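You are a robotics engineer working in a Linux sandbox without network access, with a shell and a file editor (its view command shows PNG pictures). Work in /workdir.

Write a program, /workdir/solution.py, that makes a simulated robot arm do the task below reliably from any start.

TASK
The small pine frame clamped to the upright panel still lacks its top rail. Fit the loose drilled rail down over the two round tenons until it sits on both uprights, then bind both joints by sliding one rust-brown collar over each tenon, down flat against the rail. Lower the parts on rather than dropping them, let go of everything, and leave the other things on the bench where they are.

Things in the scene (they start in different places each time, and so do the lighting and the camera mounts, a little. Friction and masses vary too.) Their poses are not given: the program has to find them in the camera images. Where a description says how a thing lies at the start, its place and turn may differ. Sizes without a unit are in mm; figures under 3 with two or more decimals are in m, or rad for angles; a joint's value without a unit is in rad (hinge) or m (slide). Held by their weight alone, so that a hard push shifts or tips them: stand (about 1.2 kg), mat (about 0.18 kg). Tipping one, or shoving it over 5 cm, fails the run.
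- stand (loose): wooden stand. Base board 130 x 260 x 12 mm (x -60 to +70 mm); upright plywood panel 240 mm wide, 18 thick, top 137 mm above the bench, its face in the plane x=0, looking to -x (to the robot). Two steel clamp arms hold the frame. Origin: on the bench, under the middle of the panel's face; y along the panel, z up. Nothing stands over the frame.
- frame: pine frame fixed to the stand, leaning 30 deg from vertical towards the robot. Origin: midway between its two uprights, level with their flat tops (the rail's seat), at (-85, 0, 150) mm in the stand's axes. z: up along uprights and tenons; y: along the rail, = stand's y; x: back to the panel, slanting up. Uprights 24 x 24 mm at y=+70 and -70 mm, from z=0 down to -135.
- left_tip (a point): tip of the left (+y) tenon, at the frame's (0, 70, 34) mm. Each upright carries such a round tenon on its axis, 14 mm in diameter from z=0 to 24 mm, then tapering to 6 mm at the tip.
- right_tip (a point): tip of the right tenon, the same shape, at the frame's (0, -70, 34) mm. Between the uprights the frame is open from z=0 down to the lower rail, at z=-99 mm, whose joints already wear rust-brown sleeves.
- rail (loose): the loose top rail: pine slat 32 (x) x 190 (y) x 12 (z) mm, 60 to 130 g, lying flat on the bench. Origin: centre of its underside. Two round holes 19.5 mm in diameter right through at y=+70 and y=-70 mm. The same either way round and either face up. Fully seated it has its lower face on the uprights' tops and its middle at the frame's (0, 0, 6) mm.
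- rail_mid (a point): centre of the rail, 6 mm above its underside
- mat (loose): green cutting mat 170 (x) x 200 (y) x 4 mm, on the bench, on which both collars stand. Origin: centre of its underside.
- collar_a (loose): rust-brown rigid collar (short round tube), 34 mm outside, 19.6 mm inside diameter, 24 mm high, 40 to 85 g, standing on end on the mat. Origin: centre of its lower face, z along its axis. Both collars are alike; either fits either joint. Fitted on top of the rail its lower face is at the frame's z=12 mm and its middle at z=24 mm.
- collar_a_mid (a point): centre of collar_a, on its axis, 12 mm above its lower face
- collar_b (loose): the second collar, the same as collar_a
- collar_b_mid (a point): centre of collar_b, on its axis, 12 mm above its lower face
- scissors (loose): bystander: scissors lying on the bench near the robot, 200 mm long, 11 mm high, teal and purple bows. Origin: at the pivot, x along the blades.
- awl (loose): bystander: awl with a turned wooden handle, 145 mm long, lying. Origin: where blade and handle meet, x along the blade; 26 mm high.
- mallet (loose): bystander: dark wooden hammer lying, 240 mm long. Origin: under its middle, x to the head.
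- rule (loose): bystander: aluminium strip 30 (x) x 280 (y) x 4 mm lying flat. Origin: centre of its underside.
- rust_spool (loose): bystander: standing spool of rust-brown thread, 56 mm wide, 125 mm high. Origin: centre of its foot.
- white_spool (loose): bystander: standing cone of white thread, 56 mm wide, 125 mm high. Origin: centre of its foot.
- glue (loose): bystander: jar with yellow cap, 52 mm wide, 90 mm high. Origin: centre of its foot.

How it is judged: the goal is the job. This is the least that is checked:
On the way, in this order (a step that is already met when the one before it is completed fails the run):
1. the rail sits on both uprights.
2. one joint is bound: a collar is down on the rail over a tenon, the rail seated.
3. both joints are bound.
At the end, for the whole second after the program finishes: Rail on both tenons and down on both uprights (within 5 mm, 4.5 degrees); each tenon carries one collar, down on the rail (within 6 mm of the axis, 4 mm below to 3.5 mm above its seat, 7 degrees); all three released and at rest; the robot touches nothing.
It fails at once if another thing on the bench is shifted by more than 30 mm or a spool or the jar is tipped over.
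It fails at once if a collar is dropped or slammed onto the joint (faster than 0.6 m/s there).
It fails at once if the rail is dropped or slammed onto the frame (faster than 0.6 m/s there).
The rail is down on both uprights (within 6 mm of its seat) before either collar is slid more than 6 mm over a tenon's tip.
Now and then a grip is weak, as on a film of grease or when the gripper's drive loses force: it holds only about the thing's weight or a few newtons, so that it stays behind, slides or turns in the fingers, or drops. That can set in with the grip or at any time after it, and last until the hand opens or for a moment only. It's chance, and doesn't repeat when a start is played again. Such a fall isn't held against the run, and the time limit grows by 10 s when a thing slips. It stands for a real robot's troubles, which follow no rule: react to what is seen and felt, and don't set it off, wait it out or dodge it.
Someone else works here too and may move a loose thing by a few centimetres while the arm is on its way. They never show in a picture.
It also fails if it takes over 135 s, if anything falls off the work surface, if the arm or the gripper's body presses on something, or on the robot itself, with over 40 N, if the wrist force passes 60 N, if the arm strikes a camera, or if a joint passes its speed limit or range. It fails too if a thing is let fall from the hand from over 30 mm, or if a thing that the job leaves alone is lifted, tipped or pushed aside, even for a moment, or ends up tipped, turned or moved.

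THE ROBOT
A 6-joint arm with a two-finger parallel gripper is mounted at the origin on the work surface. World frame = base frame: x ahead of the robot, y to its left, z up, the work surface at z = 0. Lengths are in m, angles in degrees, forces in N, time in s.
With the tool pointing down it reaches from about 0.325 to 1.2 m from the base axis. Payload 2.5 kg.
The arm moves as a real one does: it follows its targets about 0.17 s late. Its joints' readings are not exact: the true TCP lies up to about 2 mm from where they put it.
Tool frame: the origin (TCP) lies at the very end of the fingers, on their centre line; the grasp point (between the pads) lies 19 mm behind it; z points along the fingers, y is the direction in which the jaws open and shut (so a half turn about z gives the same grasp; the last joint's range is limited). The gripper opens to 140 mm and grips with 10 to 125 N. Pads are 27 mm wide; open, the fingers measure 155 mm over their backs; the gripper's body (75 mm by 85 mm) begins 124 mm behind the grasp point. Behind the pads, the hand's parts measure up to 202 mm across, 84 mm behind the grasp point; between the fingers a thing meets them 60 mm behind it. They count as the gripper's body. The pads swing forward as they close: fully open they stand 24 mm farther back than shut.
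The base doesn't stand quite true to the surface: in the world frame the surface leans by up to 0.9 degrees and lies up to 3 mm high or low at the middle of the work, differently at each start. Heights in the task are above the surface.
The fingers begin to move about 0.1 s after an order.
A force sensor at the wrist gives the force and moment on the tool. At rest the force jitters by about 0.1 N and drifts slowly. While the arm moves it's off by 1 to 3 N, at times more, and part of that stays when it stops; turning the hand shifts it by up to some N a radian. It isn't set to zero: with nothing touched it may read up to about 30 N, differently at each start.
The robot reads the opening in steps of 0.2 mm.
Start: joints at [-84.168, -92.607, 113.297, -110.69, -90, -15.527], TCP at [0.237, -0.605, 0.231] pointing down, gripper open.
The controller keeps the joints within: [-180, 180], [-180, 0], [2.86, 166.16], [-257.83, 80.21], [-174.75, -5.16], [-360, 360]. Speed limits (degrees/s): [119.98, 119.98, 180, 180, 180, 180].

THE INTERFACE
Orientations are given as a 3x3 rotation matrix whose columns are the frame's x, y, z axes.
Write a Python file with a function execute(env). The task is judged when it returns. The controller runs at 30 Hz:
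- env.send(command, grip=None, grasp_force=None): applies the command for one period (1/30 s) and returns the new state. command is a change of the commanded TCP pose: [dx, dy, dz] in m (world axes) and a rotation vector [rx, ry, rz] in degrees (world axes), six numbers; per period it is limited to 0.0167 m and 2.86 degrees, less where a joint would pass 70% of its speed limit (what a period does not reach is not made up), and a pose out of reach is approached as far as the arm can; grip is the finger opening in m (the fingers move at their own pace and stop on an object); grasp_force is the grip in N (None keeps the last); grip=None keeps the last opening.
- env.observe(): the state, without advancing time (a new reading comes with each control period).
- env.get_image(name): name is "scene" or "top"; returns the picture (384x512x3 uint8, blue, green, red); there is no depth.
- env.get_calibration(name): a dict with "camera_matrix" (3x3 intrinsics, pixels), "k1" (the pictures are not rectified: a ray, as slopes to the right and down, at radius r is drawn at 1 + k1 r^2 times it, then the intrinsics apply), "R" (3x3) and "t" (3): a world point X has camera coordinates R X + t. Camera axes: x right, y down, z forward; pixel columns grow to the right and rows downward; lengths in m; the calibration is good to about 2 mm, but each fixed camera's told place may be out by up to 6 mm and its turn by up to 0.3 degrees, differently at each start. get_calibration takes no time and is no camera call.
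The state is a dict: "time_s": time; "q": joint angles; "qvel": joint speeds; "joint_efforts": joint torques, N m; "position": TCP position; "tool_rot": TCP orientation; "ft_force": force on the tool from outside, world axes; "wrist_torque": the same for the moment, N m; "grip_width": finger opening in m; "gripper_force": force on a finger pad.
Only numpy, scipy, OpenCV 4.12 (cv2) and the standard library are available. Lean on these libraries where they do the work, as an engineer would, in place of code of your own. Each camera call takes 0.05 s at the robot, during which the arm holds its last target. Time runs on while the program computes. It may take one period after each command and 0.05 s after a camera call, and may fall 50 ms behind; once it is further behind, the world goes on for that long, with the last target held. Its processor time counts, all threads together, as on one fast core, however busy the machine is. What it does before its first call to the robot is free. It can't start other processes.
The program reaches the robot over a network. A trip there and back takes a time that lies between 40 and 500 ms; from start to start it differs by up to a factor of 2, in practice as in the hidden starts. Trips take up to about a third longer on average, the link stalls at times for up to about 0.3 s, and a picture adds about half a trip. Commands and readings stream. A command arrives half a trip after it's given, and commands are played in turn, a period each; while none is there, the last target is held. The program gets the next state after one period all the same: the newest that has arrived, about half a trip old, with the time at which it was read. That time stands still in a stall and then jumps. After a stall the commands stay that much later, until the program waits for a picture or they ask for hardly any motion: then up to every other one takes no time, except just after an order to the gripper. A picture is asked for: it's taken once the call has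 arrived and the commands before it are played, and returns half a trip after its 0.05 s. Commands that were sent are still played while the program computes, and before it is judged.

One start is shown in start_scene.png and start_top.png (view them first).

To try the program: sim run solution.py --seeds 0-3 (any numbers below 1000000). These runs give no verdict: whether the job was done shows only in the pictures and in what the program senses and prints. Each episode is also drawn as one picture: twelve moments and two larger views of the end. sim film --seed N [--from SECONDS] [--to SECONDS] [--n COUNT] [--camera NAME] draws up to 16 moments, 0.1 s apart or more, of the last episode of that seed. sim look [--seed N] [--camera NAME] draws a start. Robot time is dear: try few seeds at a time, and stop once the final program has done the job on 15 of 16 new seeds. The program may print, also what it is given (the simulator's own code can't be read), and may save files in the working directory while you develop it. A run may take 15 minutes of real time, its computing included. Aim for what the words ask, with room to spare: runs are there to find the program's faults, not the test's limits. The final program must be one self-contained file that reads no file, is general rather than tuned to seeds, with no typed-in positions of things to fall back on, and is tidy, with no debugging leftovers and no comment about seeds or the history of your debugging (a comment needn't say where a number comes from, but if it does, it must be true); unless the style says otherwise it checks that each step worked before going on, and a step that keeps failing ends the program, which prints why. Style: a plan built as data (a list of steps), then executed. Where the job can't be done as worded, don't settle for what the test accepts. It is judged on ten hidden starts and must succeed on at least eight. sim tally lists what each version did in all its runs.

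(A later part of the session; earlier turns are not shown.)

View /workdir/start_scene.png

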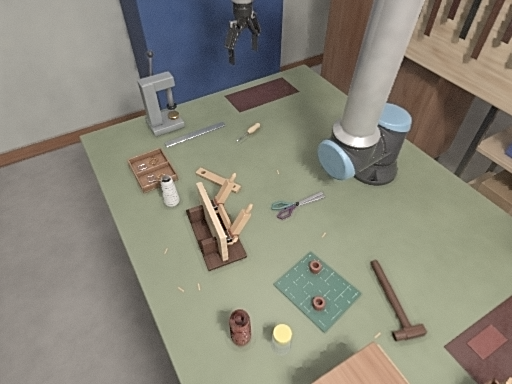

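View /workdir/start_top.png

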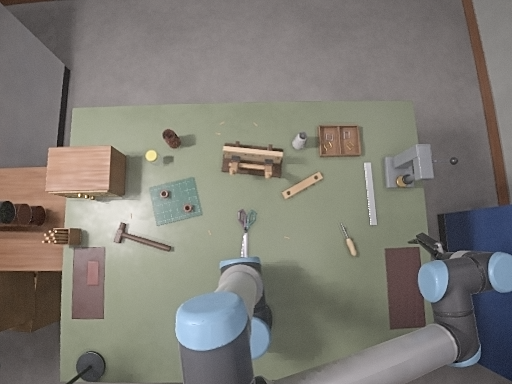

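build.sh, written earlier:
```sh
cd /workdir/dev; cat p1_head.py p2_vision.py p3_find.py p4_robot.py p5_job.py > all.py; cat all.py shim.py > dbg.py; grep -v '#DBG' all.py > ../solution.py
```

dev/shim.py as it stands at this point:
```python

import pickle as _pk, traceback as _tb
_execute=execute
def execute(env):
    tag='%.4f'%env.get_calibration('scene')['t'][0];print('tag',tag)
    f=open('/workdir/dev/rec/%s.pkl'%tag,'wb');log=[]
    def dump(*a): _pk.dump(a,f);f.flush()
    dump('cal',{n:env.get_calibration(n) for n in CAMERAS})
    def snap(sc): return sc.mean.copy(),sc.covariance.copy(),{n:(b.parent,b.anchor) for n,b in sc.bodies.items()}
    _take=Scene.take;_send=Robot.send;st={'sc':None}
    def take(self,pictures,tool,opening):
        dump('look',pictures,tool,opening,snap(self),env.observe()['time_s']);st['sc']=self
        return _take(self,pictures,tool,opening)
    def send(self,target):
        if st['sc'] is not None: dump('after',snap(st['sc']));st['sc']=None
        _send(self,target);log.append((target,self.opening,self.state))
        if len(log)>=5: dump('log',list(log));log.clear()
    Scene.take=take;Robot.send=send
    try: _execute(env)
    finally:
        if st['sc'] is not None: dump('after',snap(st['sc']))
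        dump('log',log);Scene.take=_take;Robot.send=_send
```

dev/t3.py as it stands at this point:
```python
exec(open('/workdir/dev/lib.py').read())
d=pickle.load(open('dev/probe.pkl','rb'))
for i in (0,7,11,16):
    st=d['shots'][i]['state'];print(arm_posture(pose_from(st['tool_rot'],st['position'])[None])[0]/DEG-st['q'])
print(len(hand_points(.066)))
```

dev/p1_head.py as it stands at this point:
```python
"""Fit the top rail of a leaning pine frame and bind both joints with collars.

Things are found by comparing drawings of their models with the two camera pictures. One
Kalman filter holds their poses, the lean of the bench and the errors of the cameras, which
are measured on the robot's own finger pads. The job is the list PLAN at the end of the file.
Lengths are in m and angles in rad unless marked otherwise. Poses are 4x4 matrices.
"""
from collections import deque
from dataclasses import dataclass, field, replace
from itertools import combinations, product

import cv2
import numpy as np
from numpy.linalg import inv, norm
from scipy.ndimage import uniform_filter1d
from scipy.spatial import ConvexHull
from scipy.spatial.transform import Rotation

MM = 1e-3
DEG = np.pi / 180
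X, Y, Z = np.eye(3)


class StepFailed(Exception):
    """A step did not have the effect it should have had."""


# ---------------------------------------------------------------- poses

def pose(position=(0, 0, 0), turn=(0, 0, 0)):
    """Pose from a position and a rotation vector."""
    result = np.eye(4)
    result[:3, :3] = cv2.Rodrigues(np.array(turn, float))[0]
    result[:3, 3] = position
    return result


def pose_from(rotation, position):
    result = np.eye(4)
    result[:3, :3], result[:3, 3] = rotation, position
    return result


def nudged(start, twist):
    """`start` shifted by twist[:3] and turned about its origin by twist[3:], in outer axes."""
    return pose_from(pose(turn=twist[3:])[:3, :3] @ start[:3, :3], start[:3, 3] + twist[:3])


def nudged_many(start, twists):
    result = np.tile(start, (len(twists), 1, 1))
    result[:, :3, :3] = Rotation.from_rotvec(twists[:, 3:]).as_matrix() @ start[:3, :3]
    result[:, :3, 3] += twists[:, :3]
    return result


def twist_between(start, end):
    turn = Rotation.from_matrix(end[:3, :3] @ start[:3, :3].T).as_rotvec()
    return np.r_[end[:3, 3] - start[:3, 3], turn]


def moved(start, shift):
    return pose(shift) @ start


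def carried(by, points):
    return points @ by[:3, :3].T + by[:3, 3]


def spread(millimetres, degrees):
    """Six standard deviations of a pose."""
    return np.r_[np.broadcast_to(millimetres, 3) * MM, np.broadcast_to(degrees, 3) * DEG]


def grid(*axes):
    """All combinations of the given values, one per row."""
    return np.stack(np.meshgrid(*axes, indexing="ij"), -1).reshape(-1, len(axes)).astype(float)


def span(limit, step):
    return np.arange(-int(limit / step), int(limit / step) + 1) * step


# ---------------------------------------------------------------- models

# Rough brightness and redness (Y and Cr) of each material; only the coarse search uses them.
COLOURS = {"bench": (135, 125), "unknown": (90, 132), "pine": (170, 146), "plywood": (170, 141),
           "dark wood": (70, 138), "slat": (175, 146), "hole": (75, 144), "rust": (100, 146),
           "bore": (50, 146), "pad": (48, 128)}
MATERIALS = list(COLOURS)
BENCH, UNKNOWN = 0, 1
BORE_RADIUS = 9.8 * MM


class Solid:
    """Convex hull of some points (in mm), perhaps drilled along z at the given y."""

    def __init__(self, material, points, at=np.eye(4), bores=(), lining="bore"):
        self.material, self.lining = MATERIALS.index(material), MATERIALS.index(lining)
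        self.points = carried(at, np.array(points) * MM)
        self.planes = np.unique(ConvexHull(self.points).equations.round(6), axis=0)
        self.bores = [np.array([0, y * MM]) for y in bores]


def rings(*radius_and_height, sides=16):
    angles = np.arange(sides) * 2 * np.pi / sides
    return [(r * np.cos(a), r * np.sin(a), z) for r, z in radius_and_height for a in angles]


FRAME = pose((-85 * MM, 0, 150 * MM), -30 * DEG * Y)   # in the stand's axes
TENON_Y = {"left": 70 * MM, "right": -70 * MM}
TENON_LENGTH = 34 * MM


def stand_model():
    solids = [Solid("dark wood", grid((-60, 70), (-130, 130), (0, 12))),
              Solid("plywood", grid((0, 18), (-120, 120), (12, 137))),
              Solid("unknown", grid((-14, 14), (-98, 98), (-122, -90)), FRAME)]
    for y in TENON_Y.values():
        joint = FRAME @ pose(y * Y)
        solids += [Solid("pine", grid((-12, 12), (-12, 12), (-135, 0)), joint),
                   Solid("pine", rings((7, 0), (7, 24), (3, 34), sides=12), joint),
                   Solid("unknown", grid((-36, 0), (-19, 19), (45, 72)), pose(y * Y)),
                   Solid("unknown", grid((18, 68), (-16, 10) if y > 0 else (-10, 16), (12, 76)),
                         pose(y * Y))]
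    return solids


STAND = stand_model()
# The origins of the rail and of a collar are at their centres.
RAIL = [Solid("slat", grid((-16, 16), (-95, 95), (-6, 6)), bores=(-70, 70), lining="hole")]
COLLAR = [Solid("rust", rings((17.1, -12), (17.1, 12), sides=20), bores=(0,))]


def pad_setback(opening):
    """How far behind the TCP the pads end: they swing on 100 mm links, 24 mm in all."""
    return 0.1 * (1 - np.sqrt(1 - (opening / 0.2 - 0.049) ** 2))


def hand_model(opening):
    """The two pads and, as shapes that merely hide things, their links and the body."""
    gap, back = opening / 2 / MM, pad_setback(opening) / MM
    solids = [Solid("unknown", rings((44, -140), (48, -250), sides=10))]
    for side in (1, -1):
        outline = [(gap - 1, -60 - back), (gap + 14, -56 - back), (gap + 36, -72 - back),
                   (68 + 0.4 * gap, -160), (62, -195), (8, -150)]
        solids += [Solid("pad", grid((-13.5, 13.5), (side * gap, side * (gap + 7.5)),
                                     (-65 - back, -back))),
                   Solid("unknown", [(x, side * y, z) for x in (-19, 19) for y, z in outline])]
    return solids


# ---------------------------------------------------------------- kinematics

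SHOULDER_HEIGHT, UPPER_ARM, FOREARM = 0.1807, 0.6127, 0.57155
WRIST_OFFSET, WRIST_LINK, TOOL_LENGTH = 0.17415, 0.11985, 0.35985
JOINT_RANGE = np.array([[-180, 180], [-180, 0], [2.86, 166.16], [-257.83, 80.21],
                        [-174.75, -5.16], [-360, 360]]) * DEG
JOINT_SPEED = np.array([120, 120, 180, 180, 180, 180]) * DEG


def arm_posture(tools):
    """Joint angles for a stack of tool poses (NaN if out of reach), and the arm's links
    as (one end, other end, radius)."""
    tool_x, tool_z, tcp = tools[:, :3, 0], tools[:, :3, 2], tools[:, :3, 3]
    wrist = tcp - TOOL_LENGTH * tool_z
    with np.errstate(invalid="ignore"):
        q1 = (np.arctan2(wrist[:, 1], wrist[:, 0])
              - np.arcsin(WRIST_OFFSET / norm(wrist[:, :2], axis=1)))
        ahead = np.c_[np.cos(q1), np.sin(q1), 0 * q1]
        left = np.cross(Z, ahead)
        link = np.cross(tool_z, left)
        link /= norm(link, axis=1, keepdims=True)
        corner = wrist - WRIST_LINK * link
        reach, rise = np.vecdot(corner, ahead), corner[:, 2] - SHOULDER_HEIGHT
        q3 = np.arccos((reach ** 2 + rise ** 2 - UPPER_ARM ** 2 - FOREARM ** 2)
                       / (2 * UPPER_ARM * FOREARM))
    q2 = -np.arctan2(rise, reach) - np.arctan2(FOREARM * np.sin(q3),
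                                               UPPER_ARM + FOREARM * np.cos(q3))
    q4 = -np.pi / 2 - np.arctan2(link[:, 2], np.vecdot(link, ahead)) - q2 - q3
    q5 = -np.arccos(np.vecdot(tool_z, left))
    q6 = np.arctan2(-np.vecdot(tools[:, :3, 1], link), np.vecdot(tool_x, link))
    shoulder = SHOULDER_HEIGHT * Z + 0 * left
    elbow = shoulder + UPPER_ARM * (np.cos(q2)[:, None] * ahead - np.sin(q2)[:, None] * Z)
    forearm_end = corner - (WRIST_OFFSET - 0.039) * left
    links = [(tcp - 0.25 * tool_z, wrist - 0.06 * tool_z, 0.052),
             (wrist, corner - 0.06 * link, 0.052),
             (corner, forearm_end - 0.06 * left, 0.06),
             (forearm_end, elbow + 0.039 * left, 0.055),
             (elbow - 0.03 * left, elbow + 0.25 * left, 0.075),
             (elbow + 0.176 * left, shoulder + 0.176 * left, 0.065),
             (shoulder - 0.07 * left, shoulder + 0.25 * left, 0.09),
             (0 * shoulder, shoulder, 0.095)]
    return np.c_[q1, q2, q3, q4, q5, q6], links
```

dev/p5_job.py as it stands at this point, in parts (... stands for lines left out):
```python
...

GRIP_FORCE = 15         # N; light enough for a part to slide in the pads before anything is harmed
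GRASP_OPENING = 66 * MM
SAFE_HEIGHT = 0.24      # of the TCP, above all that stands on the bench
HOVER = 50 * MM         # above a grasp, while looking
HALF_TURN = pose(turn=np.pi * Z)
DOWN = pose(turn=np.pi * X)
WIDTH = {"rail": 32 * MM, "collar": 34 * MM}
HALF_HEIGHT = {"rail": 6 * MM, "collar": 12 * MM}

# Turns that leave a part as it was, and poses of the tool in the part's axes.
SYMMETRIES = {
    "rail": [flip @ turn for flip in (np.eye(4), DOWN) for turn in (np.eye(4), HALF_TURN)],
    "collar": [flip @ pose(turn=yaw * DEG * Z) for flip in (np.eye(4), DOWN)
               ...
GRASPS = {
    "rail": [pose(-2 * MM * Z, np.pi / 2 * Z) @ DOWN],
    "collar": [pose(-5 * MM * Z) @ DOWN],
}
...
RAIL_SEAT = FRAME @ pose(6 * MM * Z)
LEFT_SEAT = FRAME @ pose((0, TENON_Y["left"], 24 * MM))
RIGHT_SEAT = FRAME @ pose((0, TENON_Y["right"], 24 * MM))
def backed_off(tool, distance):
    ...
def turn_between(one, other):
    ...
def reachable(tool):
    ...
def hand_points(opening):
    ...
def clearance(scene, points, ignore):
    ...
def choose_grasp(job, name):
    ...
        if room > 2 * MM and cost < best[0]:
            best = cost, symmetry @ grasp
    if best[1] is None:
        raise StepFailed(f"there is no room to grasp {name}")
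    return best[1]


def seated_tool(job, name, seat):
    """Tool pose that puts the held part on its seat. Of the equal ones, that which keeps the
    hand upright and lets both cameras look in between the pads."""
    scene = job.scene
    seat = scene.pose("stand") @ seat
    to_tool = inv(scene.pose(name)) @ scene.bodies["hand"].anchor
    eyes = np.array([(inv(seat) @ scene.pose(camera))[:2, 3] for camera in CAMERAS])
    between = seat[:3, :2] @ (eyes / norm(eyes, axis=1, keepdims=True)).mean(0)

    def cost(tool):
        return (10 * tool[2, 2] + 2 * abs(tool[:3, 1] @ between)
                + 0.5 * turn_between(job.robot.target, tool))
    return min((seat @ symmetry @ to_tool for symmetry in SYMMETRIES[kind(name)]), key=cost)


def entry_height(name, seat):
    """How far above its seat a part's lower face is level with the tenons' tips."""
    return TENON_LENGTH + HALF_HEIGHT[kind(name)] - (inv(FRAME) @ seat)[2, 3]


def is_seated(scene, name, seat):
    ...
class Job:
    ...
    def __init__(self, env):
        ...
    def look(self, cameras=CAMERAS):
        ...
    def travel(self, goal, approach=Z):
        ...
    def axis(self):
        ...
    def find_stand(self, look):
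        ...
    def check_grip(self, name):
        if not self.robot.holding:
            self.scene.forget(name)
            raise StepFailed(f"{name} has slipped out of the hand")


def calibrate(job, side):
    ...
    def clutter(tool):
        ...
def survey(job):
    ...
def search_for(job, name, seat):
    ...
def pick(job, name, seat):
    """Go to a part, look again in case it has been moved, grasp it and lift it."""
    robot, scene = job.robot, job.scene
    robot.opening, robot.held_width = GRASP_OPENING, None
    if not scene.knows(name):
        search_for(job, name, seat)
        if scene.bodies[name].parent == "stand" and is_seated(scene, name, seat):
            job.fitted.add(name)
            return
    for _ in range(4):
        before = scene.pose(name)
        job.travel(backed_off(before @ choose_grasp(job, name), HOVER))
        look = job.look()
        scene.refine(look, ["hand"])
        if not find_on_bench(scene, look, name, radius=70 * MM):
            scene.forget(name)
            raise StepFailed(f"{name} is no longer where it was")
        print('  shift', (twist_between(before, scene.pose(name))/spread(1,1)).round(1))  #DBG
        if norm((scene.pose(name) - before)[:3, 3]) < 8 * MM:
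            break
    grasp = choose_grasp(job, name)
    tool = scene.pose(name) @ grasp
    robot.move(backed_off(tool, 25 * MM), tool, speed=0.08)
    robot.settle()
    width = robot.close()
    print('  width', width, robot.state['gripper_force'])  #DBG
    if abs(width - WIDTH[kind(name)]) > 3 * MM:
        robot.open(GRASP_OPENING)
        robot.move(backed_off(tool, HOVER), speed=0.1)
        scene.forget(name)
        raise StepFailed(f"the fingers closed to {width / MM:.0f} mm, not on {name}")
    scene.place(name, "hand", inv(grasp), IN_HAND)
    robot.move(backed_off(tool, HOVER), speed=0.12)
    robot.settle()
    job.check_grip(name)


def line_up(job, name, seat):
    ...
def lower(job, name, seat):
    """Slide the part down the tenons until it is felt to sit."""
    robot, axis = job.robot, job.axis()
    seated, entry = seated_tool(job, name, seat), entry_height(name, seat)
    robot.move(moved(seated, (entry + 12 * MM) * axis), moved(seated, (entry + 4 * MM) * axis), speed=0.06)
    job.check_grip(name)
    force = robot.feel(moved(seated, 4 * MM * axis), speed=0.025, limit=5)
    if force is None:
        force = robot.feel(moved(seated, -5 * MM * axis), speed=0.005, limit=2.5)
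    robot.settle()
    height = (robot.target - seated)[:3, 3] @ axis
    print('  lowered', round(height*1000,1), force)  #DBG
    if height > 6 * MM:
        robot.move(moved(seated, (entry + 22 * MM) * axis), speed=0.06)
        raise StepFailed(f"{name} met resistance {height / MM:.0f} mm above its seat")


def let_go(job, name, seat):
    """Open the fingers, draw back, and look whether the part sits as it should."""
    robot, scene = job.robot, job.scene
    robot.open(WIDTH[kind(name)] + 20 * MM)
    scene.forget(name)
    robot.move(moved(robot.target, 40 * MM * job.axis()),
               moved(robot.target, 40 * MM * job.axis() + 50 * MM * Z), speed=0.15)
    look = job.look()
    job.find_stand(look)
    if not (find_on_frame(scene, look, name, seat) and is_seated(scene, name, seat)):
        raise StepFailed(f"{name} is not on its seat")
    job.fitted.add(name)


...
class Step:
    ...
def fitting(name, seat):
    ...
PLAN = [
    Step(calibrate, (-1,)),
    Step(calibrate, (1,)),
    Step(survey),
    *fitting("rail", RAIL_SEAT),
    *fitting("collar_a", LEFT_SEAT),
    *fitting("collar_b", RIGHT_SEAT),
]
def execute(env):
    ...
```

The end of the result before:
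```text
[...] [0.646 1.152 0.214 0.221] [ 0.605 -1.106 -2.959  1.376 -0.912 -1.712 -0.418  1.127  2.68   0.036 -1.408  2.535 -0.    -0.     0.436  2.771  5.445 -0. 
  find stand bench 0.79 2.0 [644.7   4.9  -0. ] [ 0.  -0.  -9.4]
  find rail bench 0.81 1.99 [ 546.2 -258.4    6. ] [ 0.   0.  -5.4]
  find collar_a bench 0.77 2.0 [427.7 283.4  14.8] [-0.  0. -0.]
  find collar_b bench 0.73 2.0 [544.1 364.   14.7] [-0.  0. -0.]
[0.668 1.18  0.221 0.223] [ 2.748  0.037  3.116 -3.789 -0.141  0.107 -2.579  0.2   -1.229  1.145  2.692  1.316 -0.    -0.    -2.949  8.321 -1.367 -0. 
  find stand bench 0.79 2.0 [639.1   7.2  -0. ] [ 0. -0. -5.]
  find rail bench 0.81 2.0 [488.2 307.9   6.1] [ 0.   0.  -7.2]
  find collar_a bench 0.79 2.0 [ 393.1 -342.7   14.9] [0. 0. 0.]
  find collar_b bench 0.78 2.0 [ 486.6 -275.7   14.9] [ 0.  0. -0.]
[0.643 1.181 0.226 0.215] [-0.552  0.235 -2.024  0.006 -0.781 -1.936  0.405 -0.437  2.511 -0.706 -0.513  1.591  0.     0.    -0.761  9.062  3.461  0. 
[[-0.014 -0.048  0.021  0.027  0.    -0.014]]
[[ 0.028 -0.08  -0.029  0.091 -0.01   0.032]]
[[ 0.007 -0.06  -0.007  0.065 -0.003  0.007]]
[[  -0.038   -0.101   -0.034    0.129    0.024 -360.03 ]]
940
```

```bash
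cd /workdir; time sim run dev/dbg.py --seeds 0
```

```text
seed 0: ran (66.57 s, 6.42 s of it while the program computed)
  peaks (forces smoothed over 0.04 s; joint_speed as a share of its limit): {'wrist_N': 21.8, 'joint_speed': 0.51}
  printed:
    tag 0.4539
    cal scene 0.81 [-0.0067  0.0002  0.0026]
    cal top 0.6 [-0.002   0.     -0.0003]
      4.6 s  calibrate -1: done
    cal scene 0.83 [0. 0. 0.]
    cal top 0.82 [ 0.002  -0.      0.0003]
      7.9 s  calibrate 1: done
      find stand bench 0.81 2.0 [673.7 -42.6   0. ] [  0.    0.  -11.3]
      find rail bench 0.86 1.79 [ 492.3 -253.8    6. ] [ -0.    0.  -27.2]
      find collar_a bench 0.74 2.0 [555.6 349.8  15.5] [-0. -0.  0.]
      find collar_b bench 0.75 2.0 [460.9 245.5  16. ] [-0.  0.  0.]
      7.9 s  survey : done
      find rail bench 0.74 0.91 [ 492.8 -253.5    6. ] [ -0.    0.  -27.3]
      shift [ 0.5  0.3  0.2 -0.1  0.  -0.2]
      width 0.031144 14.99400481581688
     18.5 s  pick rail: done
      find stand bench 0.78 1.78 [674.3 -42.4  -0. ] [  0.    0.  -11.2]
      find rail hand 0.77 1.58 [ 1.   0.  -3.2] [-126.8 -127.2    0.6]
      shift [ 0.3 -0.8 -1.1 -0.6  0.  -0. ]
     21.7 s  line_up rail: done
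      lowered 2.3 [-1.82608214 -0.01475291  3.48153581]
     26.2 s  lower rail: done
      find stand bench 0.63 1.92 [677.2 -42.9  -0. ] [  0.   -0.  -11.2]
      find rail stand 0.79 1.54 [-9.100e+01  1.000e-01  1.566e+02] [  1.3 -27.6  -0.2]
      seat offset rail [-1.9  0.1  2.7] 2.7
     29.1 s  let_go rail: done
      find collar_a bench 0.77 0.86 [555.  349.2  15.1] [-0.  0.  0.]
      shift [-0.5 -0.6 -0.1 -0.  -0.   0. ]
      width 0.033663 14.57656735299679
     36.6 s  pick collar_a: done
      find stand bench 0.76 1.62 [677.  -43.4  -0. ] [  0.   0. -11.]
      find collar_a hand 0.64 0.89 [-6.1 -0.  -4.8] [-137.  -114.9    2.2]
      shift [ 4.3  0.4  3.  -0.2  1.8 -0.1]
     40.1 s  line_up collar_a: done
      lowered -2.6 [-1.40941745  0.80453893  2.44494527]
     44.9 s  lower collar_a: done
      find stand bench 0.75 1.68 [ 6.803e+02 -4.340e+01 -1.000e-01] [  0.    0.  -12.5]
      find collar_a stand 0.63 1.04 [-99.9  69.4 169.4] [ -1.2 -31.7  -0.6]
      seat offset collar_a [-3.2 -0.6  0.2] 2.2
     47.6 s  let_go collar_a: done
      find collar_b bench 0.71 0.94 [460.4 245.9  15.8] [0. 0. 0.]
      shift [-0.8  0.2 -0.1 -0.  -0.   0. ]
      width 0.031831 15.788544584065676
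     54.8 s  pick collar_b: done
      find stand bench 0.8 1.61 [680.2 -44.   -0. ] [  0.    0.  -12.5]
      find collar_b hand 0.63 1.08 [-1.5  0.  -7.1] [-179.2  -15.7    2.4]
      shift [ 1.7 -0.1 -1.3 -0.3  1.5 -0.4]
     58.2 s  line_up collar_b: done
      lowered 2.0 [-2.74034796  0.26877522  3.28588751]
     62.1 s  lower collar_b: done
      find stand bench 0.74 1.63 [682.2 -44.3  -0. ] [  0.   0. -12.]
      find collar_b stand 0.68 1.19 [-99.4 -70.9 167.9] [ -1.  -29.8  -0.2]
      seat offset collar_b [-3.5 -0.9 -1.3] 1.1
     64.7 s  let_go collar_b: done
seed 0 drawn, picture: /workdir/pics/film_15_0.png
1 run

real	1m8.449s
user	0m0.025s
sys	0m0.000s
```

View /workdir/pics/film_15_0.png

```bash
cd /workdir; cat >> dev/lib.py <<'E'
def load(tag):
    R=[];f=open('/workdir/dev/rec/%s.pkl'%tag,'rb')
    while True:
        try:R.append(pickle.load(f))
        except Exception:break
    cal=R[0][1];looks=[];log=[]
    for r in R:
        if r[0]=='look':looks.append(dict(pics=r[1],tool=r[2],opening=r[3],before=r[4],t=r[5]))
        if r[0]=='after':looks[-1]['after']=r[1]
        if r[0]=='log':log+=r[1]
    for a,b in zip(looks,looks[1:]):a.setdefault('after',b['before'])
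    looks[-1].setdefault('after',looks[-1]['before'])
    return cal,looks,log
def revive(cal,L,which='after'):
    sc=Scene(cal)
    def put():
        m,P,B=L[which];sc.mean,sc.covariance=m.copy(),P.copy()
        for n,(p,a) in B.items():sc.bodies[n].parent,sc.bodies[n].anchor=p,a
    put();l=sc.take(L['pics'],L['tool'],L['opening'])
    if which=='after' and np.allclose(L['after'][2]['hand'][1],L['tool']):put()
    return sc,l
E
cat > dev/show.py <<'E'
import sys
exec(open('/workdir/dev/lib.py').read())
cal,looks,log=load(sys.argv[1]);t0,t1=(map(float,sys.argv[2:4]) if len(sys.argv)>2 else (1.5,999))
T=[]
for L in looks:
    if not t0<L['t']<t1: continue
    sc,l=revive(cal,L)
    for c in CAMERAS:
        if c not in L['pics']: T.append(np.zeros((300,300,3),np.uint8));continue
        im=overlay(sc,l,L['pics'],c,'hand',75,4,(0,0,.04));cv2.putText(im,'%.1f'%L['t'],(5,20),0,.6,(255,255,255),2);T.append(im)
sheet(T,6,'dev/a.png')
E
cat > dev/force.py <<'E'
import sys
exec(open('/workdir/dev/lib.py').read())
cal,looks,log=load(sys.argv[1]);t0,t1=map(float,sys.argv[2:4]);k=int(sys.argv[4]) if len(sys.argv)>4 else 3
S=[l for l in log if t0<l[2]['time_s']<t1];f0=S[0][2]['ft_force'];m0=S[0][2]['wrist_torque']
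np.set_printoptions(precision=2,formatter={'float':'{:6.2f}'.format})
for T,g,s in S[::k]:
    R=s['tool_rot'];print('%.2f'%s['time_s'],s['position']*1000,'lead %5.1f'%((T[:3,3]-s['position'])@R[:,2]*1000),'F',R.T@(s['ft_force']-f0),'M',R.T@(s['wrist_torque']-m0),'w %.1f %.1f'%(s['grip_width']*1000,s['gripper_force']))
E
python3 dev/show.py 0.4539; python3 dev/force.py 0.4539 22 28; python3 dev/force.py 0.4539 41 46
```

View /workdir/dev/a.png

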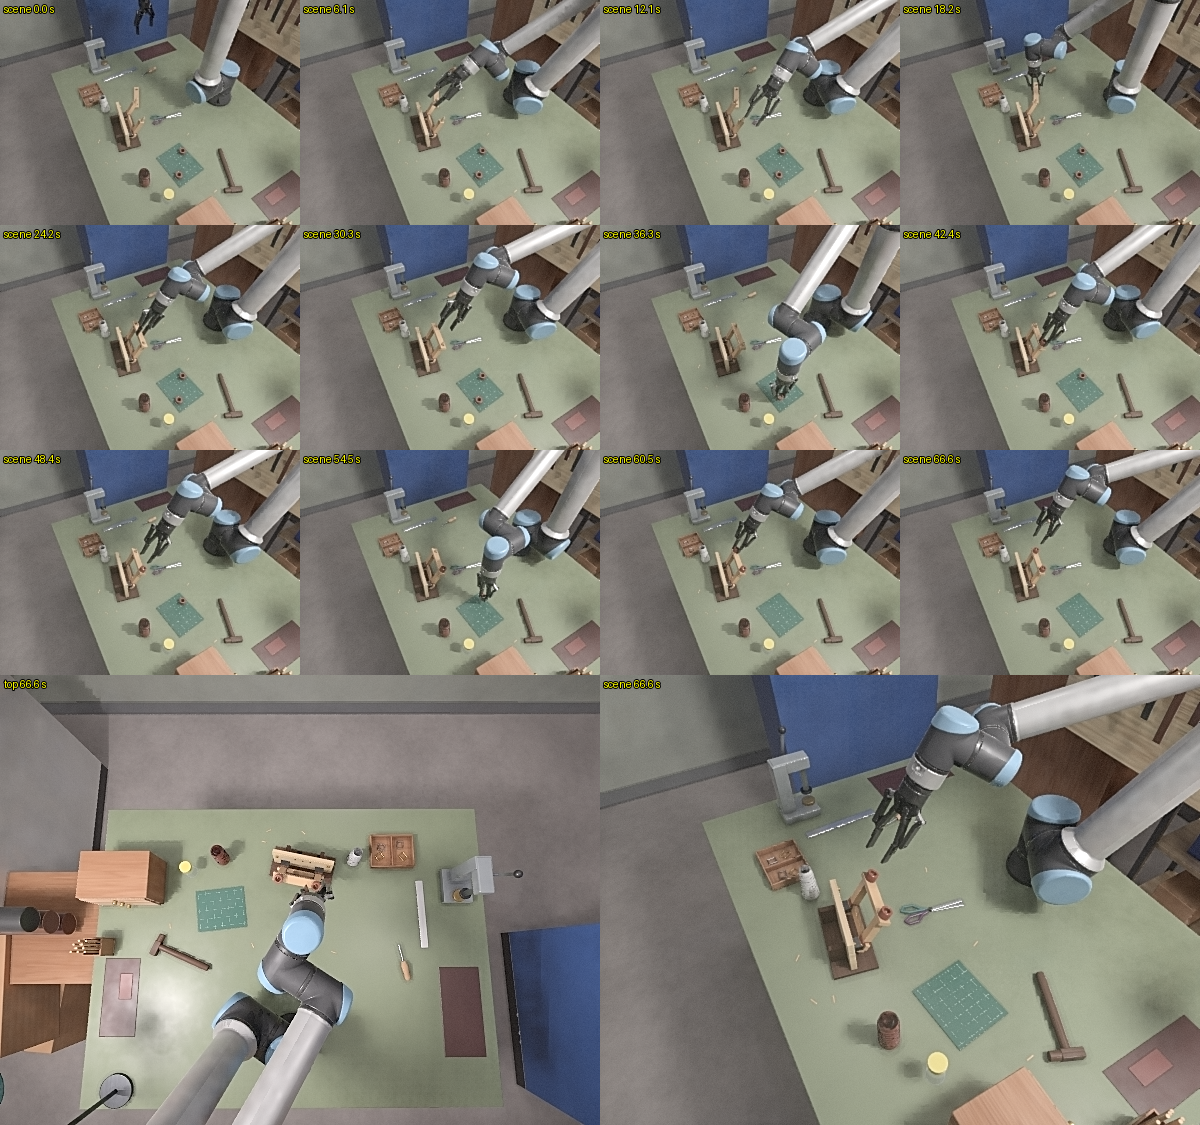

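```text
22.15 [562.09 -21.42 202.02] lead  -0.0 F [  0.00   0.00   0.00] M [  0.00   0.00   0.00] w 31.1 14.8
22.15 [562.09 -21.42 202.02] lead   2.2 F [  0.00   0.00   0.00] M [  0.00   0.00   0.00] w 31.1 14.8
22.43 [562.05 -21.38 201.95] lead   7.9 F [  0.02   0.25   0.01] M [ -0.01   0.01   0.01] w 31.1 14.8
22.52 [562.05 -21.40 201.93] lead  13.9 F [  0.07   0.09  -0.05] M [ -0.01   0.01   0.01] w 31.1 14.8
22.64 [562.13 -21.47 201.90] lead  18.4 F [ -0.16   0.02  -0.21] M [ -0.02  -0.00   0.00] w 31.1 14.8
22.74 [562.82 -21.67 200.83] lead  17.7 F [ -0.13   0.29  -0.91] M [ -0.01   0.01  -0.00] w 31.1 14.8
22.83 [564.42 -22.24 197.86] lead  15.3 F [  0.42   0.38   0.25] M [ -0.01   0.01   0.01] w 31.1 14.8
22.92 [566.41 -22.85 194.10] lead  13.4 F [  0.18   0.31  -0.66] M [ -0.00   0.03   0.01] w 31.1 14.8
22.99 [567.94 -23.21 190.94] lead  12.3 F [  0.09  -0.72   0.25] M [  0.01   0.01   0.01] w 31.1 14.8
23.10 [569.66 -23.62 187.86] lead  11.3 F [  0.22  -0.08  -0.02] M [ -0.02   0.03   0.01] w 31.1 14.8
23.23 [570.80 -23.84 185.73] lead  11.4 F [  0.12  -0.19  -0.19] M [  0.00   0.03   0.02] w 31.1 14.8
23.34 [571.82 -24.06 184.07] lead  11.9 F [  0.09   0.36   0.00] M [ -0.01   0.03   0.01] w 31.1 14.8
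23.44 [572.91 -24.29 182.19] lead  12.2 F [  0.20  -0.03  -0.11] M [  0.01   0.03   0.03] w 31.1 14.8
23.53 [573.96 -24.44 180.26] lead  12.5 F [  0.38   0.01   0.38] M [  0.01   0.03   0.03] w 31.1 14.8
23.62 [575.06 -24.67 178.28] lead  12.7 F [  0.00   0.51   0.19] M [  0.01   0.02   0.03] w 31.1 14.8
23.68 [575.80 -24.83 177.06] lead  13.8 F [ -0.27  -0.57  -0.52] M [  0.01   0.03   0.02] w 31.1 14.8
23.78 [577.00 -25.07 174.88] lead  13.8 F [  0.31   0.68  -0.07] M [ -0.00   0.03   0.02] w 31.1 14.8
23.93 [578.83 -25.39 171.61] lead  12.5 F [ -0.16   0.37   0.44] M [ -0.01   0.04   0.02] w 31.1 14.8
24.03 [580.03 -25.61 169.44] lead  12.6 F [ -0.09  -0.28   0.12] M [  0.00   0.04   0.02] w 31.1 14.8
24.06 [580.33 -25.69 168.90] lead  14.3 F [  0.09  -0.23   0.33] M [  0.00   0.02   0.02] w 31.1 14.8
24.06 [580.33 -25.69 168.90] lead  15.1 F [  0.09  -0.23   0.33] M [  0.00   0.02   0.02] w 31.1 14.8
24.33 [583.65 -26.29 162.91] lead   8.3 F [ -0.36   0.25  -0.16] M [  0.00   0.03   0.02] w 31.1 14.8
24.43 [584.47 -26.47 161.41] lead   7.0 F [ -0.30   0.23   0.05] M [ -0.01   0.03   0.03] w 31.1 14.8
24.50 [584.73 -26.52 161.03] lead   7.0 F [ -0.33   0.05   0.01] M [  0.01   0.02   0.02] w 31.1 14.8
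24.64 [585.67 -26.67 159.42] lead   5.7 F [  0.27   0.10  -0.14] M [  0.00   0.03   0.01] w 31.1 14.8
24.74 [586.63 -26.88 157.68] lead   4.2 F [ -0.49  -0.19  -0.08] M [  0.00   0.03   0.02] w 31.1 14.8
24.84 [587.27 -26.95 156.38] lead   3.2 F [  0.10   0.38   0.41] M [ -0.01   0.03   0.02] w 31.1 14.8
24.91 [587.54 -27.04 155.97] lead   3.2 F [  0.05  -0.10   0.04] M [  0.01   0.03   0.03] w 31.1 14.8
25.01 [587.85 -27.08 155.45] lead   3.1 F [ -0.29   0.06  -0.02] M [  0.00   0.03   0.02] w 31.1 14.8
25.14 [588.22 -27.18 154.87] lead   2.9 F [ -0.36   0.10  -0.53] M [  0.02   0.04   0.01] w 31.1 14.8
25.18 [588.30 -27.17 154.71] lead   3.3 F [ -0.38  -0.06  -1.08] M [  0.07   0.06   0.00] w 31.1 14.9
25.28 [588.65 -27.24 154.40] lead   3.3 F [  0.12  -0.31  -6.79] M [  0.24   0.33   0.01] w 31.1 15.4
25.38 [589.12 -27.35 154.31] lead   1.9 F [  0.35   0.24  -9.60] M [ -0.06   0.34   0.05] w 31.1 15.6
25.54 [589.89 -27.54 154.21] lead  -0.8 F [  0.22   2.04 -14.22] M [ -0.55   0.33   0.06] w 31.1 16.0
25.63 [590.35 -27.72 154.15] lead  -1.1 F [  0.12   2.83 -17.12] M [ -0.85   0.32   0.06] w 31.1 16.2
25.73 [590.79 -27.81 154.01] lead  -1.4 F [  0.26   3.68 -20.46] M [ -1.18   0.31   0.07] w 31.1 16.5
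25.78 [591.04 -27.89 154.00] lead  -1.6 F [  0.45   4.18 -21.59] M [ -1.31   0.30   0.04] w 31.1 16.6
25.78 [591.04 -27.89 154.00] lead  -1.6 F [  0.45   4.18 -21.59] M [ -1.31   0.30   0.04] w 31.1 16.6
26.03 [589.55 -27.45 153.84] lead  -0.9 F [  0.56   2.55  -0.30] M [ -0.81   0.32   0.14] w 31.1 14.9
26.12 [589.03 -27.28 154.24] lead  -0.3 F [  0.81   2.21   0.34] M [ -0.65   0.35   0.07] w 31.1 14.8
26.23 [588.92 -27.26 154.52] lead  -0.0 F [  0.85   2.12   0.39] M [ -0.70   0.37   0.06] w 31.1 14.8
26.32 [588.81 -27.23 154.52] lead   0.0 F [  0.84   2.08   0.50] M [ -0.70   0.37   0.04] w 31.1 14.8
26.44 [588.81 -27.22 154.55] lead   0.1 F [  0.90   2.17   0.58] M [ -0.70   0.37   0.05] w 31.1 14.8
26.52 [588.79 -27.24 154.54] lead   0.1 F [  0.98   2.13   0.51] M [ -0.71   0.38   0.07] w 31.1 14.8
26.62 [588.80 -27.23 154.57] lead   0.1 F [  0.91   2.11   0.57] M [ -0.70   0.39   0.05] w 31.1 14.8
26.69 [588.68 -27.27 154.44] lead   0.0 F [ -0.00   0.54  -0.73] M [ -0.15   0.02   0.01] w 47.2 0.0
26.80 [588.65 -27.25 154.37] lead  -0.6 F [ -0.22   0.56  -0.63] M [ -0.15   0.01   0.02] w 52.0 0.0
26.92 [588.66 -27.26 154.41] lead -10.0 F [ -0.13   0.60  -0.63] M [ -0.16   0.02   0.02] w 52.0 0.0
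26.92 [588.66 -27.26 154.41] lead -25.0 F [ -0.13   0.60  -0.63] M [ -0.16   0.02   0.02] w 52.0 0.0
27.12 [588.68 -27.24 154.42] lead -39.7 F [ -0.11   0.54  -0.55] M [ -0.15   0.02   0.01] w 52.0 0.0
27.22 [588.64 -27.24 154.38] lead -53.0 F [ -0.17   0.56  -0.61] M [ -0.17   0.02   0.01] w 52.0 0.0
27.34 [588.64 -27.24 154.43] lead -66.0 F [  0.01   0.67  -0.54] M [ -0.16   0.02   0.02] w 52.0 0.0
27.43 [587.74 -27.10 155.71] lead -77.0 F [ -0.31   0.70   0.37] M [ -0.17   0.03   0.02] w 52.0 0.0
27.52 [584.38 -26.48 161.50] lead -75.1 F [  0.37   1.16   0.36] M [ -0.16   0.02   0.01] w 52.0 0.0
27.62 [578.70 -25.39 172.18] lead -62.9 F [ -0.16   0.65  -1.18] M [ -0.15   0.02   0.01] w 52.0 0.0
27.73 [573.33 -24.43 184.82] lead -49.3 F [  0.13  -0.68  -0.56] M [ -0.08   0.01   0.01] w 52.0 0.0
27.84 [570.52 -23.90 201.28] lead -33.5 F [ -0.27   0.07  -1.45] M [ -0.12   0.04   0.03] w 52.0 0.0
41.01 [577.81  47.40 204.42] lead  14.5 F [  0.00   0.00   0.00] M [  0.00   0.00   0.00] w 33.7 14.7
41.11 [577.91  47.39 204.35] lead  17.2 F [ -0.30   0.12  -0.25] M [ -0.01  -0.05  -0.01] w 33.7 14.7
41.19 [578.92  47.32 203.59] lead  16.2 F [ -0.56   0.24  -0.46] M [  0.01  -0.08  -0.00] w 33.7 14.7
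41.30 [582.50  47.02 201.39] lead  14.1 F [  0.41   0.17   0.34] M [ -0.01   0.03   0.01] w 33.7 14.7
41.40 [586.40  46.58 198.09] lead  11.8 F [  0.21   0.32   0.45] M [ -0.00   0.11   0.02] w 33.7 14.7
41.50 [589.04  46.27 194.45] lead   9.8 F [ -0.09  -0.04   0.86] M [ -0.01   0.08   0.01] w 33.7 14.7
41.57 [589.98  46.12 193.00] lead  10.6 F [  0.20   0.51   0.24] M [ -0.01   0.07   0.01] w 33.7 14.7
41.70 [591.24  45.94 191.05] lead  10.8 F [  0.03   0.35   0.17] M [ -0.01   0.07   0.01] w 33.7 14.7
41.81 [592.42  45.71 189.06] lead  11.0 F [ -0.44   0.22   0.08] M [ -0.00   0.07   0.02] w 33.7 14.7
41.91 [593.55  45.52 187.02] lead  11.1 F [ -0.10   0.51  -0.04] M [ -0.01   0.07   0.03] w 33.7 14.7
42.01 [594.64  45.30 185.05] lead  11.4 F [  0.10   0.28   0.25] M [ -0.00   0.06   0.01] w 33.7 14.7
42.11 [595.58  45.11 183.24] lead  11.6 F [ -1.39   0.58  -1.06] M [ -0.16  -0.42   0.01] w 33.7 14.8
42.20 [596.41  44.91 181.55] lead  10.3 F [ -1.09   0.23  -0.73] M [ -0.15  -0.45   0.01] w 33.7 14.8
42.31 [597.61  44.68 179.35] lead   7.8 F [ -1.30   0.83  -0.85] M [ -0.16  -0.46   0.01] w 33.7 14.8
42.40 [598.75  44.49 177.46] lead   6.0 F [ -1.56   0.49  -0.90] M [ -0.15  -0.46   0.02] w 33.7 14.8
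42.50 [599.85  44.27 175.20] lead   4.0 F [ -1.79   1.00  -0.22] M [ -0.16  -0.46   0.02] w 33.7 14.8
42.61 [600.82  44.07 173.55] lead   2.6 F [ -1.40   0.63  -0.23] M [ -0.16  -0.46   0.01] w 33.7 14.8
42.71 [601.22  43.99 172.76] lead   2.2 F [ -1.47   0.77  -0.27] M [ -0.17  -0.50   0.02] w 33.7 14.8
42.81 [601.50  43.98 172.33] lead   2.2 F [ -1.24   0.46  -0.11] M [ -0.15  -0.47   0.02] w 33.7 14.8
42.88 [601.65  43.95 172.03] lead   2.3 F [ -1.47   0.46  -0.16] M [ -0.16  -0.46   0.02] w 33.7 14.8
42.94 [601.79  43.92 171.83] lead   2.6 F [ -1.64   0.40  -0.18] M [ -0.16  -0.47   0.02] w 33.7 14.8
43.11 [602.19  43.84 171.13] lead   2.3 F [ -1.51   0.42  -0.33] M [ -0.17  -0.47   0.02] w 33.7 14.8
43.20 [602.42  43.79 170.76] lead   2.4 F [ -1.49   0.45  -0.25] M [ -0.15  -0.46   0.02] w 33.7 14.8
43.26 [602.54  43.77 170.48] lead   2.6 F [ -1.47   0.62  -0.35] M [ -0.17  -0.45   0.02] w 33.7 14.8
43.36 [602.80  43.72 170.09] lead   2.6 F [ -1.48   0.39  -0.29] M [ -0.15  -0.46   0.02] w 33.7 14.8
43.48 [603.08  43.68 169.55] lead   2.5 F [ -1.43   0.58  -0.33] M [ -0.15  -0.46   0.01] w 33.7 14.8
43.58 [603.32  43.63 169.12] lead   2.5 F [ -1.56   0.54  -0.12] M [ -0.17  -0.47   0.01] w 33.7 14.8
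43.70 [603.62  43.57 168.57] lead   2.4 F [ -1.48   0.60  -0.30] M [ -0.16  -0.46   0.02] w 33.7 14.8
43.80 [603.86  43.51 168.14] lead   2.4 F [ -1.49   0.56  -0.51] M [ -0.15  -0.47   0.02] w 33.7 14.8
43.88 [604.05  43.48 167.81] lead   2.5 F [ -1.44   0.79  -0.23] M [ -0.16  -0.46   0.01] w 33.7 14.8
43.99 [604.29  43.44 167.29] lead   2.4 F [ -1.56   0.92  -0.41] M [ -0.16  -0.45   0.01] w 33.7 14.8
44.11 [604.73  43.43 167.00] lead   2.4 F [ -0.99  -0.00  -3.59] M [  0.14  -0.23   0.01] w 33.7 15.0
44.18 [605.02  43.41 166.86] lead   1.9 F [ -0.39  -0.54  -5.44] M [  0.24  -0.05   0.02] w 33.7 15.1
44.28 [605.40  43.39 166.77] lead  -0.2 F [  0.10  -0.95  -7.38] M [  0.31   0.14   0.02] w 33.7 15.2
44.39 [605.82  43.32 166.59] lead  -0.8 F [  0.41  -0.83 -10.03] M [  0.27   0.38   0.03] w 33.7 15.4
44.49 [606.26  43.21 166.48] lead  -1.2 F [  1.41  -0.69 -12.38] M [  0.19   0.61   0.03] w 33.7 15.6
44.61 [606.59  43.16 166.35] lead  -1.4 F [  1.79  -0.44 -13.38] M [  0.14   0.75   0.01] w 33.7 15.6
44.71 [605.91  43.23 166.38] lead  -1.1 F [  0.30   0.44  -1.80] M [ -0.05   0.23   0.02] w 33.7 14.9
44.81 [605.01  43.37 166.46] lead  -0.6 F [ -0.18   0.04   0.18] M [ -0.00   0.05   0.02] w 33.7 14.7
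44.88 [604.84  43.42 166.72] lead  -0.3 F [  0.05   0.17   0.20] M [ -0.01   0.06   0.02] w 33.7 14.7
44.98 [604.73  43.46 166.83] lead  -0.1 F [  0.01   0.14   0.24] M [ -0.01   0.07   0.01] w 33.7 14.7
45.07 [604.70  43.47 166.83] lead  -0.1 F [ -0.02   0.16   0.14] M [ -0.01   0.06   0.01] w 33.7 14.7
45.20 [604.67  43.49 166.84] lead  -0.1 F [ -0.00   0.31   0.23] M [ -0.01   0.07   0.02] w 33.7 14.7
45.29 [604.71  43.44 166.90] lead  -0.0 F [ -0.08   0.18   0.14] M [ -0.01   0.07   0.01] w 33.7 14.7
45.35 [604.70  43.46 166.90] lead  -0.0 F [ -0.09   0.30   0.03] M [ -0.01   0.07   0.03] w 34.6 3.5
45.44 [604.75  43.45 166.97] lead  -0.0 F [  0.23   0.44  -0.42] M [ -0.05   0.19   0.02] w 53.4 0.0
45.55 [604.76  43.45 166.99] lead  -2.2 F [  0.20   0.36  -0.48] M [ -0.05   0.17   0.02] w 54.0 0.0
45.67 [604.74  43.46 166.96] lead -15.0 F [  0.16   0.29  -0.53] M [ -0.06   0.18   0.02] w 54.0 0.0
45.77 [604.75  43.42 166.95] lead -30.0 F [  0.20   0.31  -0.45] M [ -0.06   0.18   0.01] w 54.0 0.0
45.91 [604.74  43.43 166.96] lead -44.3 F [  0.34   0.53  -0.40] M [ -0.06   0.17   0.01] w 54.0 0.0
45.99 [604.74  43.46 167.00] lead -57.6 F [  0.25   0.38  -0.34] M [ -0.05   0.19   0.02] w 54.0 0.0
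```

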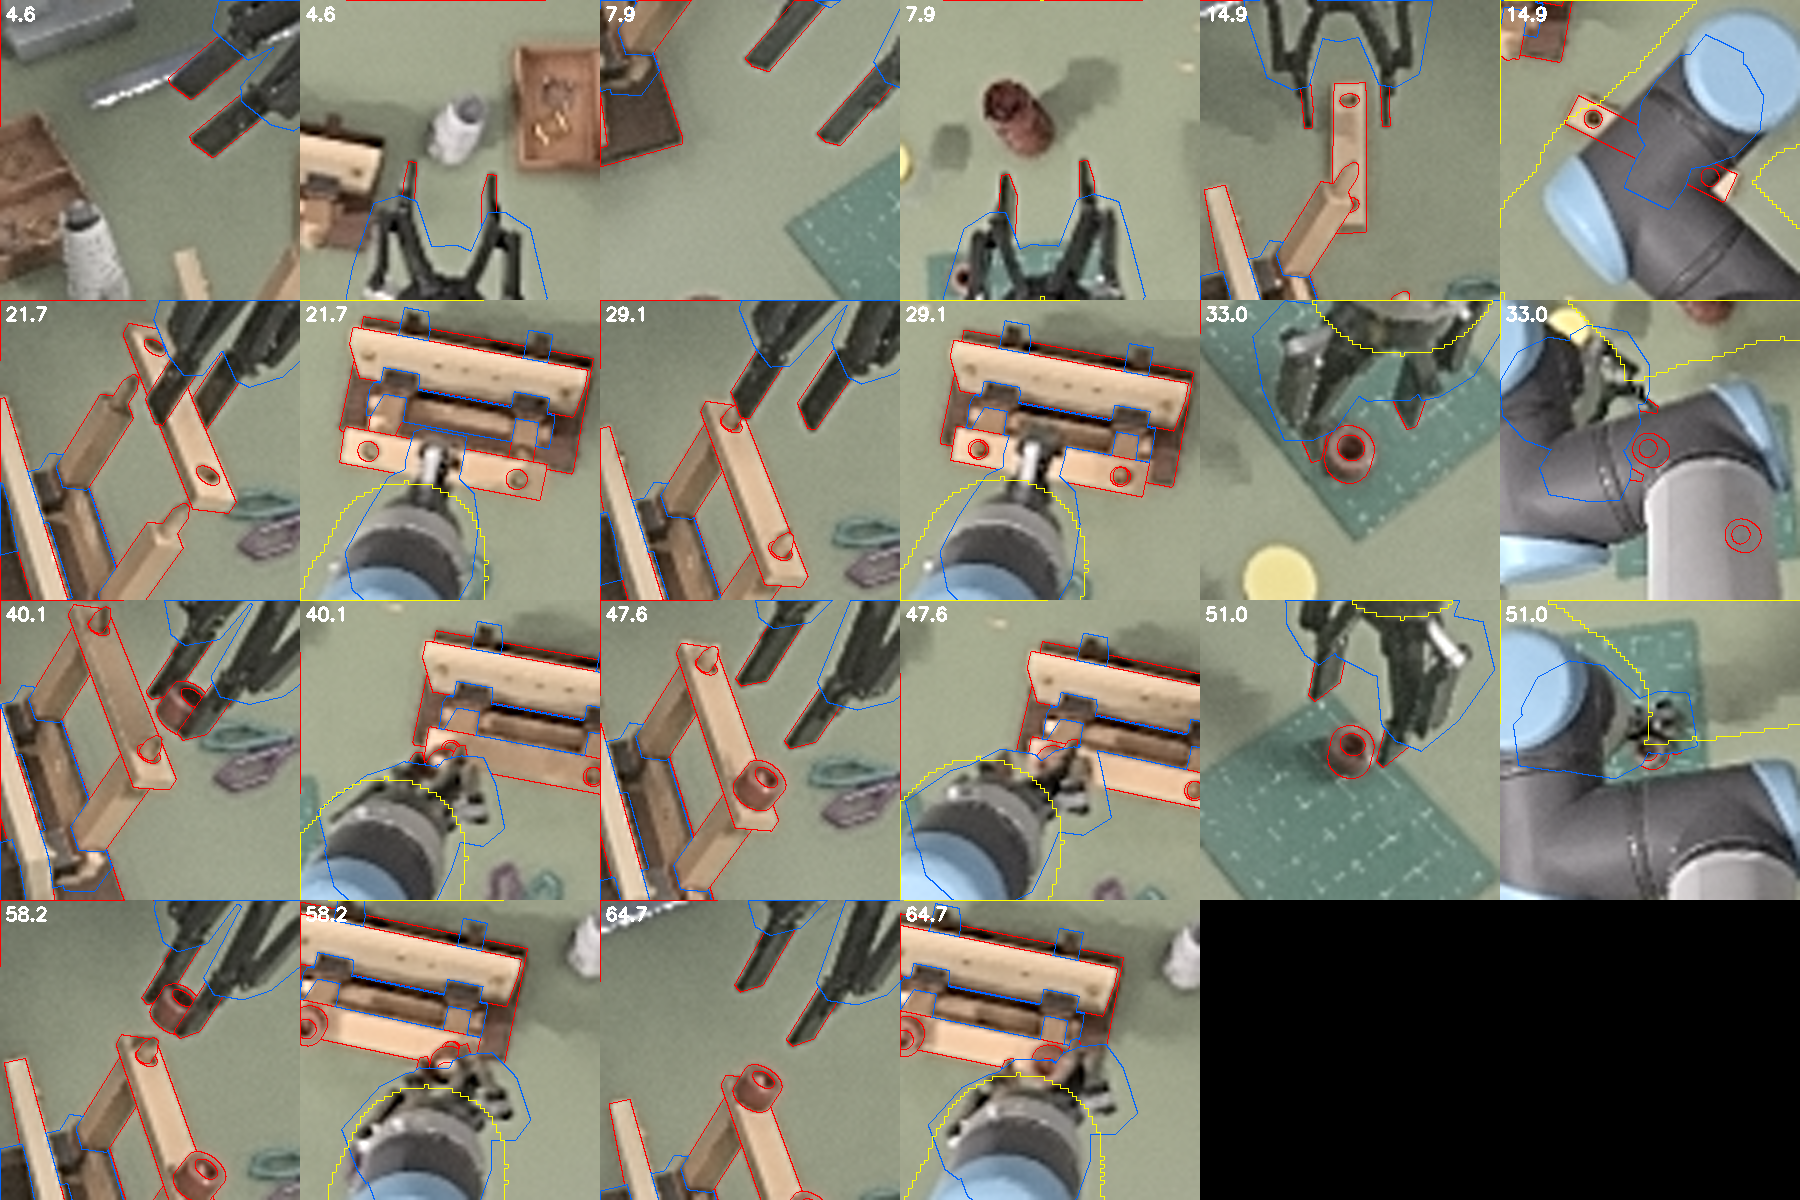

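```bash
cd /workdir; cat > dev/ed.py <<'E'
def edit(f,*pairs):
    f='/workdir/dev/'+f;s=open(f).read()
    for a,b in zip(pairs[::2],pairs[1::2]):
        assert s.count(a)==1,(s.count(a),a)
        s=s.replace(a,b)
    open(f,'w').write(s)
def cut(f,a,b,new):
    f='/workdir/dev/'+f;s=open(f).read();i=s.index(a);j=s.index(b,i) if b else len(s)
    open(f,'w').write(s[:i]+new+s[j:])
E
python3 - <<'E'
exec(open('/workdir/dev/ed.py').read())
edit('p1_head.py','rings((44, -140), (48, -250), sides=10)','rings((38, -145), (47, -240), (47, -290), sides=10)',
'(tcp - 0.25 * tool_z, wrist - 0.06 * tool_z, 0.052)','(tcp - 0.3 * tool_z, wrist - 0.04 * tool_z, 0.048)')
cut('p5_job.py','def seated_tool','def entry_height','''def seated_tool(job, name, seat):
    """Tool pose that puts the held part on its seat. Of the equal ones, that which keeps the
    hand upright and its jaws along the rail, so that the cameras look in between the pads."""
    scene = job.scene
    seat = scene.pose("stand") @ seat
    to_tool = inv(scene.pose(name)) @ scene.bodies["hand"].anchor

    def cost(tool):
        return (10 * tool[2, 2] + 2 * abs(tool[:3, 1] @ seat[:3, 0])
                + 0.5 * turn_between(job.robot.target, tool))
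    return min((seat @ symmetry @ to_tool for symmetry in SYMMETRIES[kind(name)]), key=cost)


''')
edit('p5_job.py','WIDTH = {"rail": 32 * MM, "collar": 34 * MM}','WIDTH = {"rail": 31.5 * MM, "collar": 33 * MM}   # as the fingers read it',
'speed=0.005, limit=2.5','speed=0.003, limit=2',
'''    scene.forget(name)
    robot.move(moved(robot.target, 40''','''    scene.place(name, "stand", seat, ON_TENON)
    robot.move(moved(robot.target, 40''',
'''        raise StepFailed(f"{name} is not on its seat")''','''        scene.forget(name)
        raise StepFailed(f"{name} is not on its seat")''')
E
sh dev/build.sh; cat dev/all.py > dev/touch.py; cat >> dev/touch.py <<'E'

def touch(job,side):
    r=job.robot;sc=job.scene
    p=sc.relative('rail','bench')@pose((0,0,-.006))
    p=max([p@pose((s*.06,0,0)) for s in (1,-1)],key=lambda q:-q[0,3])
    r.opening=.032
    t=sc.pose('bench')@p@pose(turn=np.pi/2*Z)@DOWN
    t=min([t,t@HALF_TURN],key=lambda q:turn_between(q,r.target))
    job.travel(backed_off(t,.05));l=job.look();sc.refine(l,['hand'])
    t[2,3]=(sc.pose('bench')@p)[2,3]
    r.move(backed_off(t,.003),speed=.06);r.settle();r.wait(.3)
    f=r.feel(backed_off(t,-.005),.001,1.5)
    print('TOUCH at TCP height over estimated bench',(r.target-t)[2,3]*1000,'expected',-pad_setback(.032)*1000,f,sc.mean[sc.slot['bench']]*1000)
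    r.move(backed_off(t,.03),speed=.06)
PLAN=PLAN[:3]+[Step(touch,(1,))]
E
sim run dev/touch.py --seeds 1-4 | grep -v -e done -e peaks
```

```text
seed 1: ran (19.31 s, 3.08 s of it while the program computed)
  printed:
    cal scene 0.74 [ 0.0015  0.0027 -0.0026]
    cal top 0.76 [-0.0038  0.0081 -0.0006]
    cal scene 0.66 [-0.0025 -0.0003  0.0013]
    cal top 0.82 [0. 0. 0.]
      find stand bench 0.72 2.0 [697.3  46.4   0. ] [ 0.   0.  10.2]
      find rail bench 0.82 1.99 [ 524.8 -275.4    6. ] [ 0.  0. -1.]
      find collar_a bench 0.73 2.0 [498.9 217.7  15.6] [ 0. -0. -0.]
      find collar_b bench 0.75 2.0 [575.8 313.8  15.4] [ 0. -0. -0.]
    TOUCH at TCP height over estimated bench 3.0992004000082587 expected -0.6179593689081054 [-0.55109258  0.61531009  1.78060747] [-7.23031747e-07  5.03375835e-08  7.49624699e-01  6.65764565e-01
      8.93505081e+00 -2.37134432e-06]
seed 2: ran (23.73 s, 3.18 s of it while the program computed)
  printed:
    cal scene 0.73 [-0.0011  0.006  -0.0039]
    cal top 0.71 [0.0039 0.0001 0.0007]
    cal scene 0.78 [0. 0. 0.]
    cal top 0.76 [-0.     0.002 -0.   ]
      find stand bench 0.8 2.0 [644.1   1.6  -0. ] [ 0.  -0.  -9.5]
      find rail bench 0.81 1.99 [ 546.1 -260.2    6. ] [ 0.   0.  -5.4]
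      find collar_a bench 0.77 2.0 [427.6 280.7  14.8] [-0.  0. -0.]
      find collar_b bench 0.74 2.0 [544.  361.3  14.7] [-0.  0. -0.]
    TOUCH at TCP height over estimated bench 1.1207058107160668 expected -0.6179593689081054 [-0.47358847  0.52777531  1.6799932 ] [ 8.72140891e-08 -6.48737071e-07 -3.87638310e+00  6.38942329e+00
     -2.56433409e-01 -3.82863703e-06]
seed 3: ran (25.02 s, 3.09 s of it while the program computed)
  printed:
    cal scene 0.83 [ 0.0025  0.0003 -0.0012]
    cal top 0.4 [ 0.0002 -0.008  -0.0001]
    cal scene 0.73 [-0.0035  0.002  -0.0001]
    cal top 0.62 [-0.002  -0.     -0.0003]
      find stand bench 0.74 2.0 [673.9 -35.4  -0. ] [-0.  -0.   1.8]
      find rail bench 0.82 1.97 [ 510.9 -271.4    5.9] [0.  0.  8.6]
      find collar_a bench 0.78 2.0 [595.7 309.5  14.4] [-0.  0. -0.]
      find collar_b bench 0.78 2.0 [500.6 229.1  14.8] [-0.  0.  0.]
    TOUCH at TCP height over estimated bench -0.6326513168835686 expected -0.6179593689081054 [-0.67347855  0.9343071   2.45253813] [ 1.49901155e-06 -1.34733326e-06 -7.95004518e+00  2.99750252e+00
     -8.72918927e+00 -2.57771880e-06]
seed 4: stopped at 16.22 s: the force at the wrist passed 60 N (16.22 s, 3.2 s of it while the program computed)
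  printed:
    cal scene 0.85 [-0.0025 -0.0002  0.0013]
    cal top 0.76 [-0.0059 -0.0001 -0.001 ]
    cal scene 0.75 [-0.0009  0.0023 -0.0013]
    cal top 0.74 [0.002  0.     0.0003]
      find stand bench 0.71 2.0 [673.4 -16.1   0. ] [ 0.   0.  -9.5]
      find rail bench 0.83 1.82 [ 521.4 -260.5    6. ] [-0.   0.  -4.3]
      find collar_a bench 0.77 2.0 [580.5 329.1  15. ] [ 0. -0.  0.]
      find collar_b bench 0.76 2.0 [472.3 246.8  15.5] [-0. -0. -0.]
seed 1 drawn, picture: /workdir/pics/film_19_1.png
seed 2 drawn, picture: /workdir/pics/film_19_2.png
seed 3 drawn, picture: /workdir/pics/film_19_3.png
seed 4 drawn, picture: /workdir/pics/film_19_4.png
4 run
```

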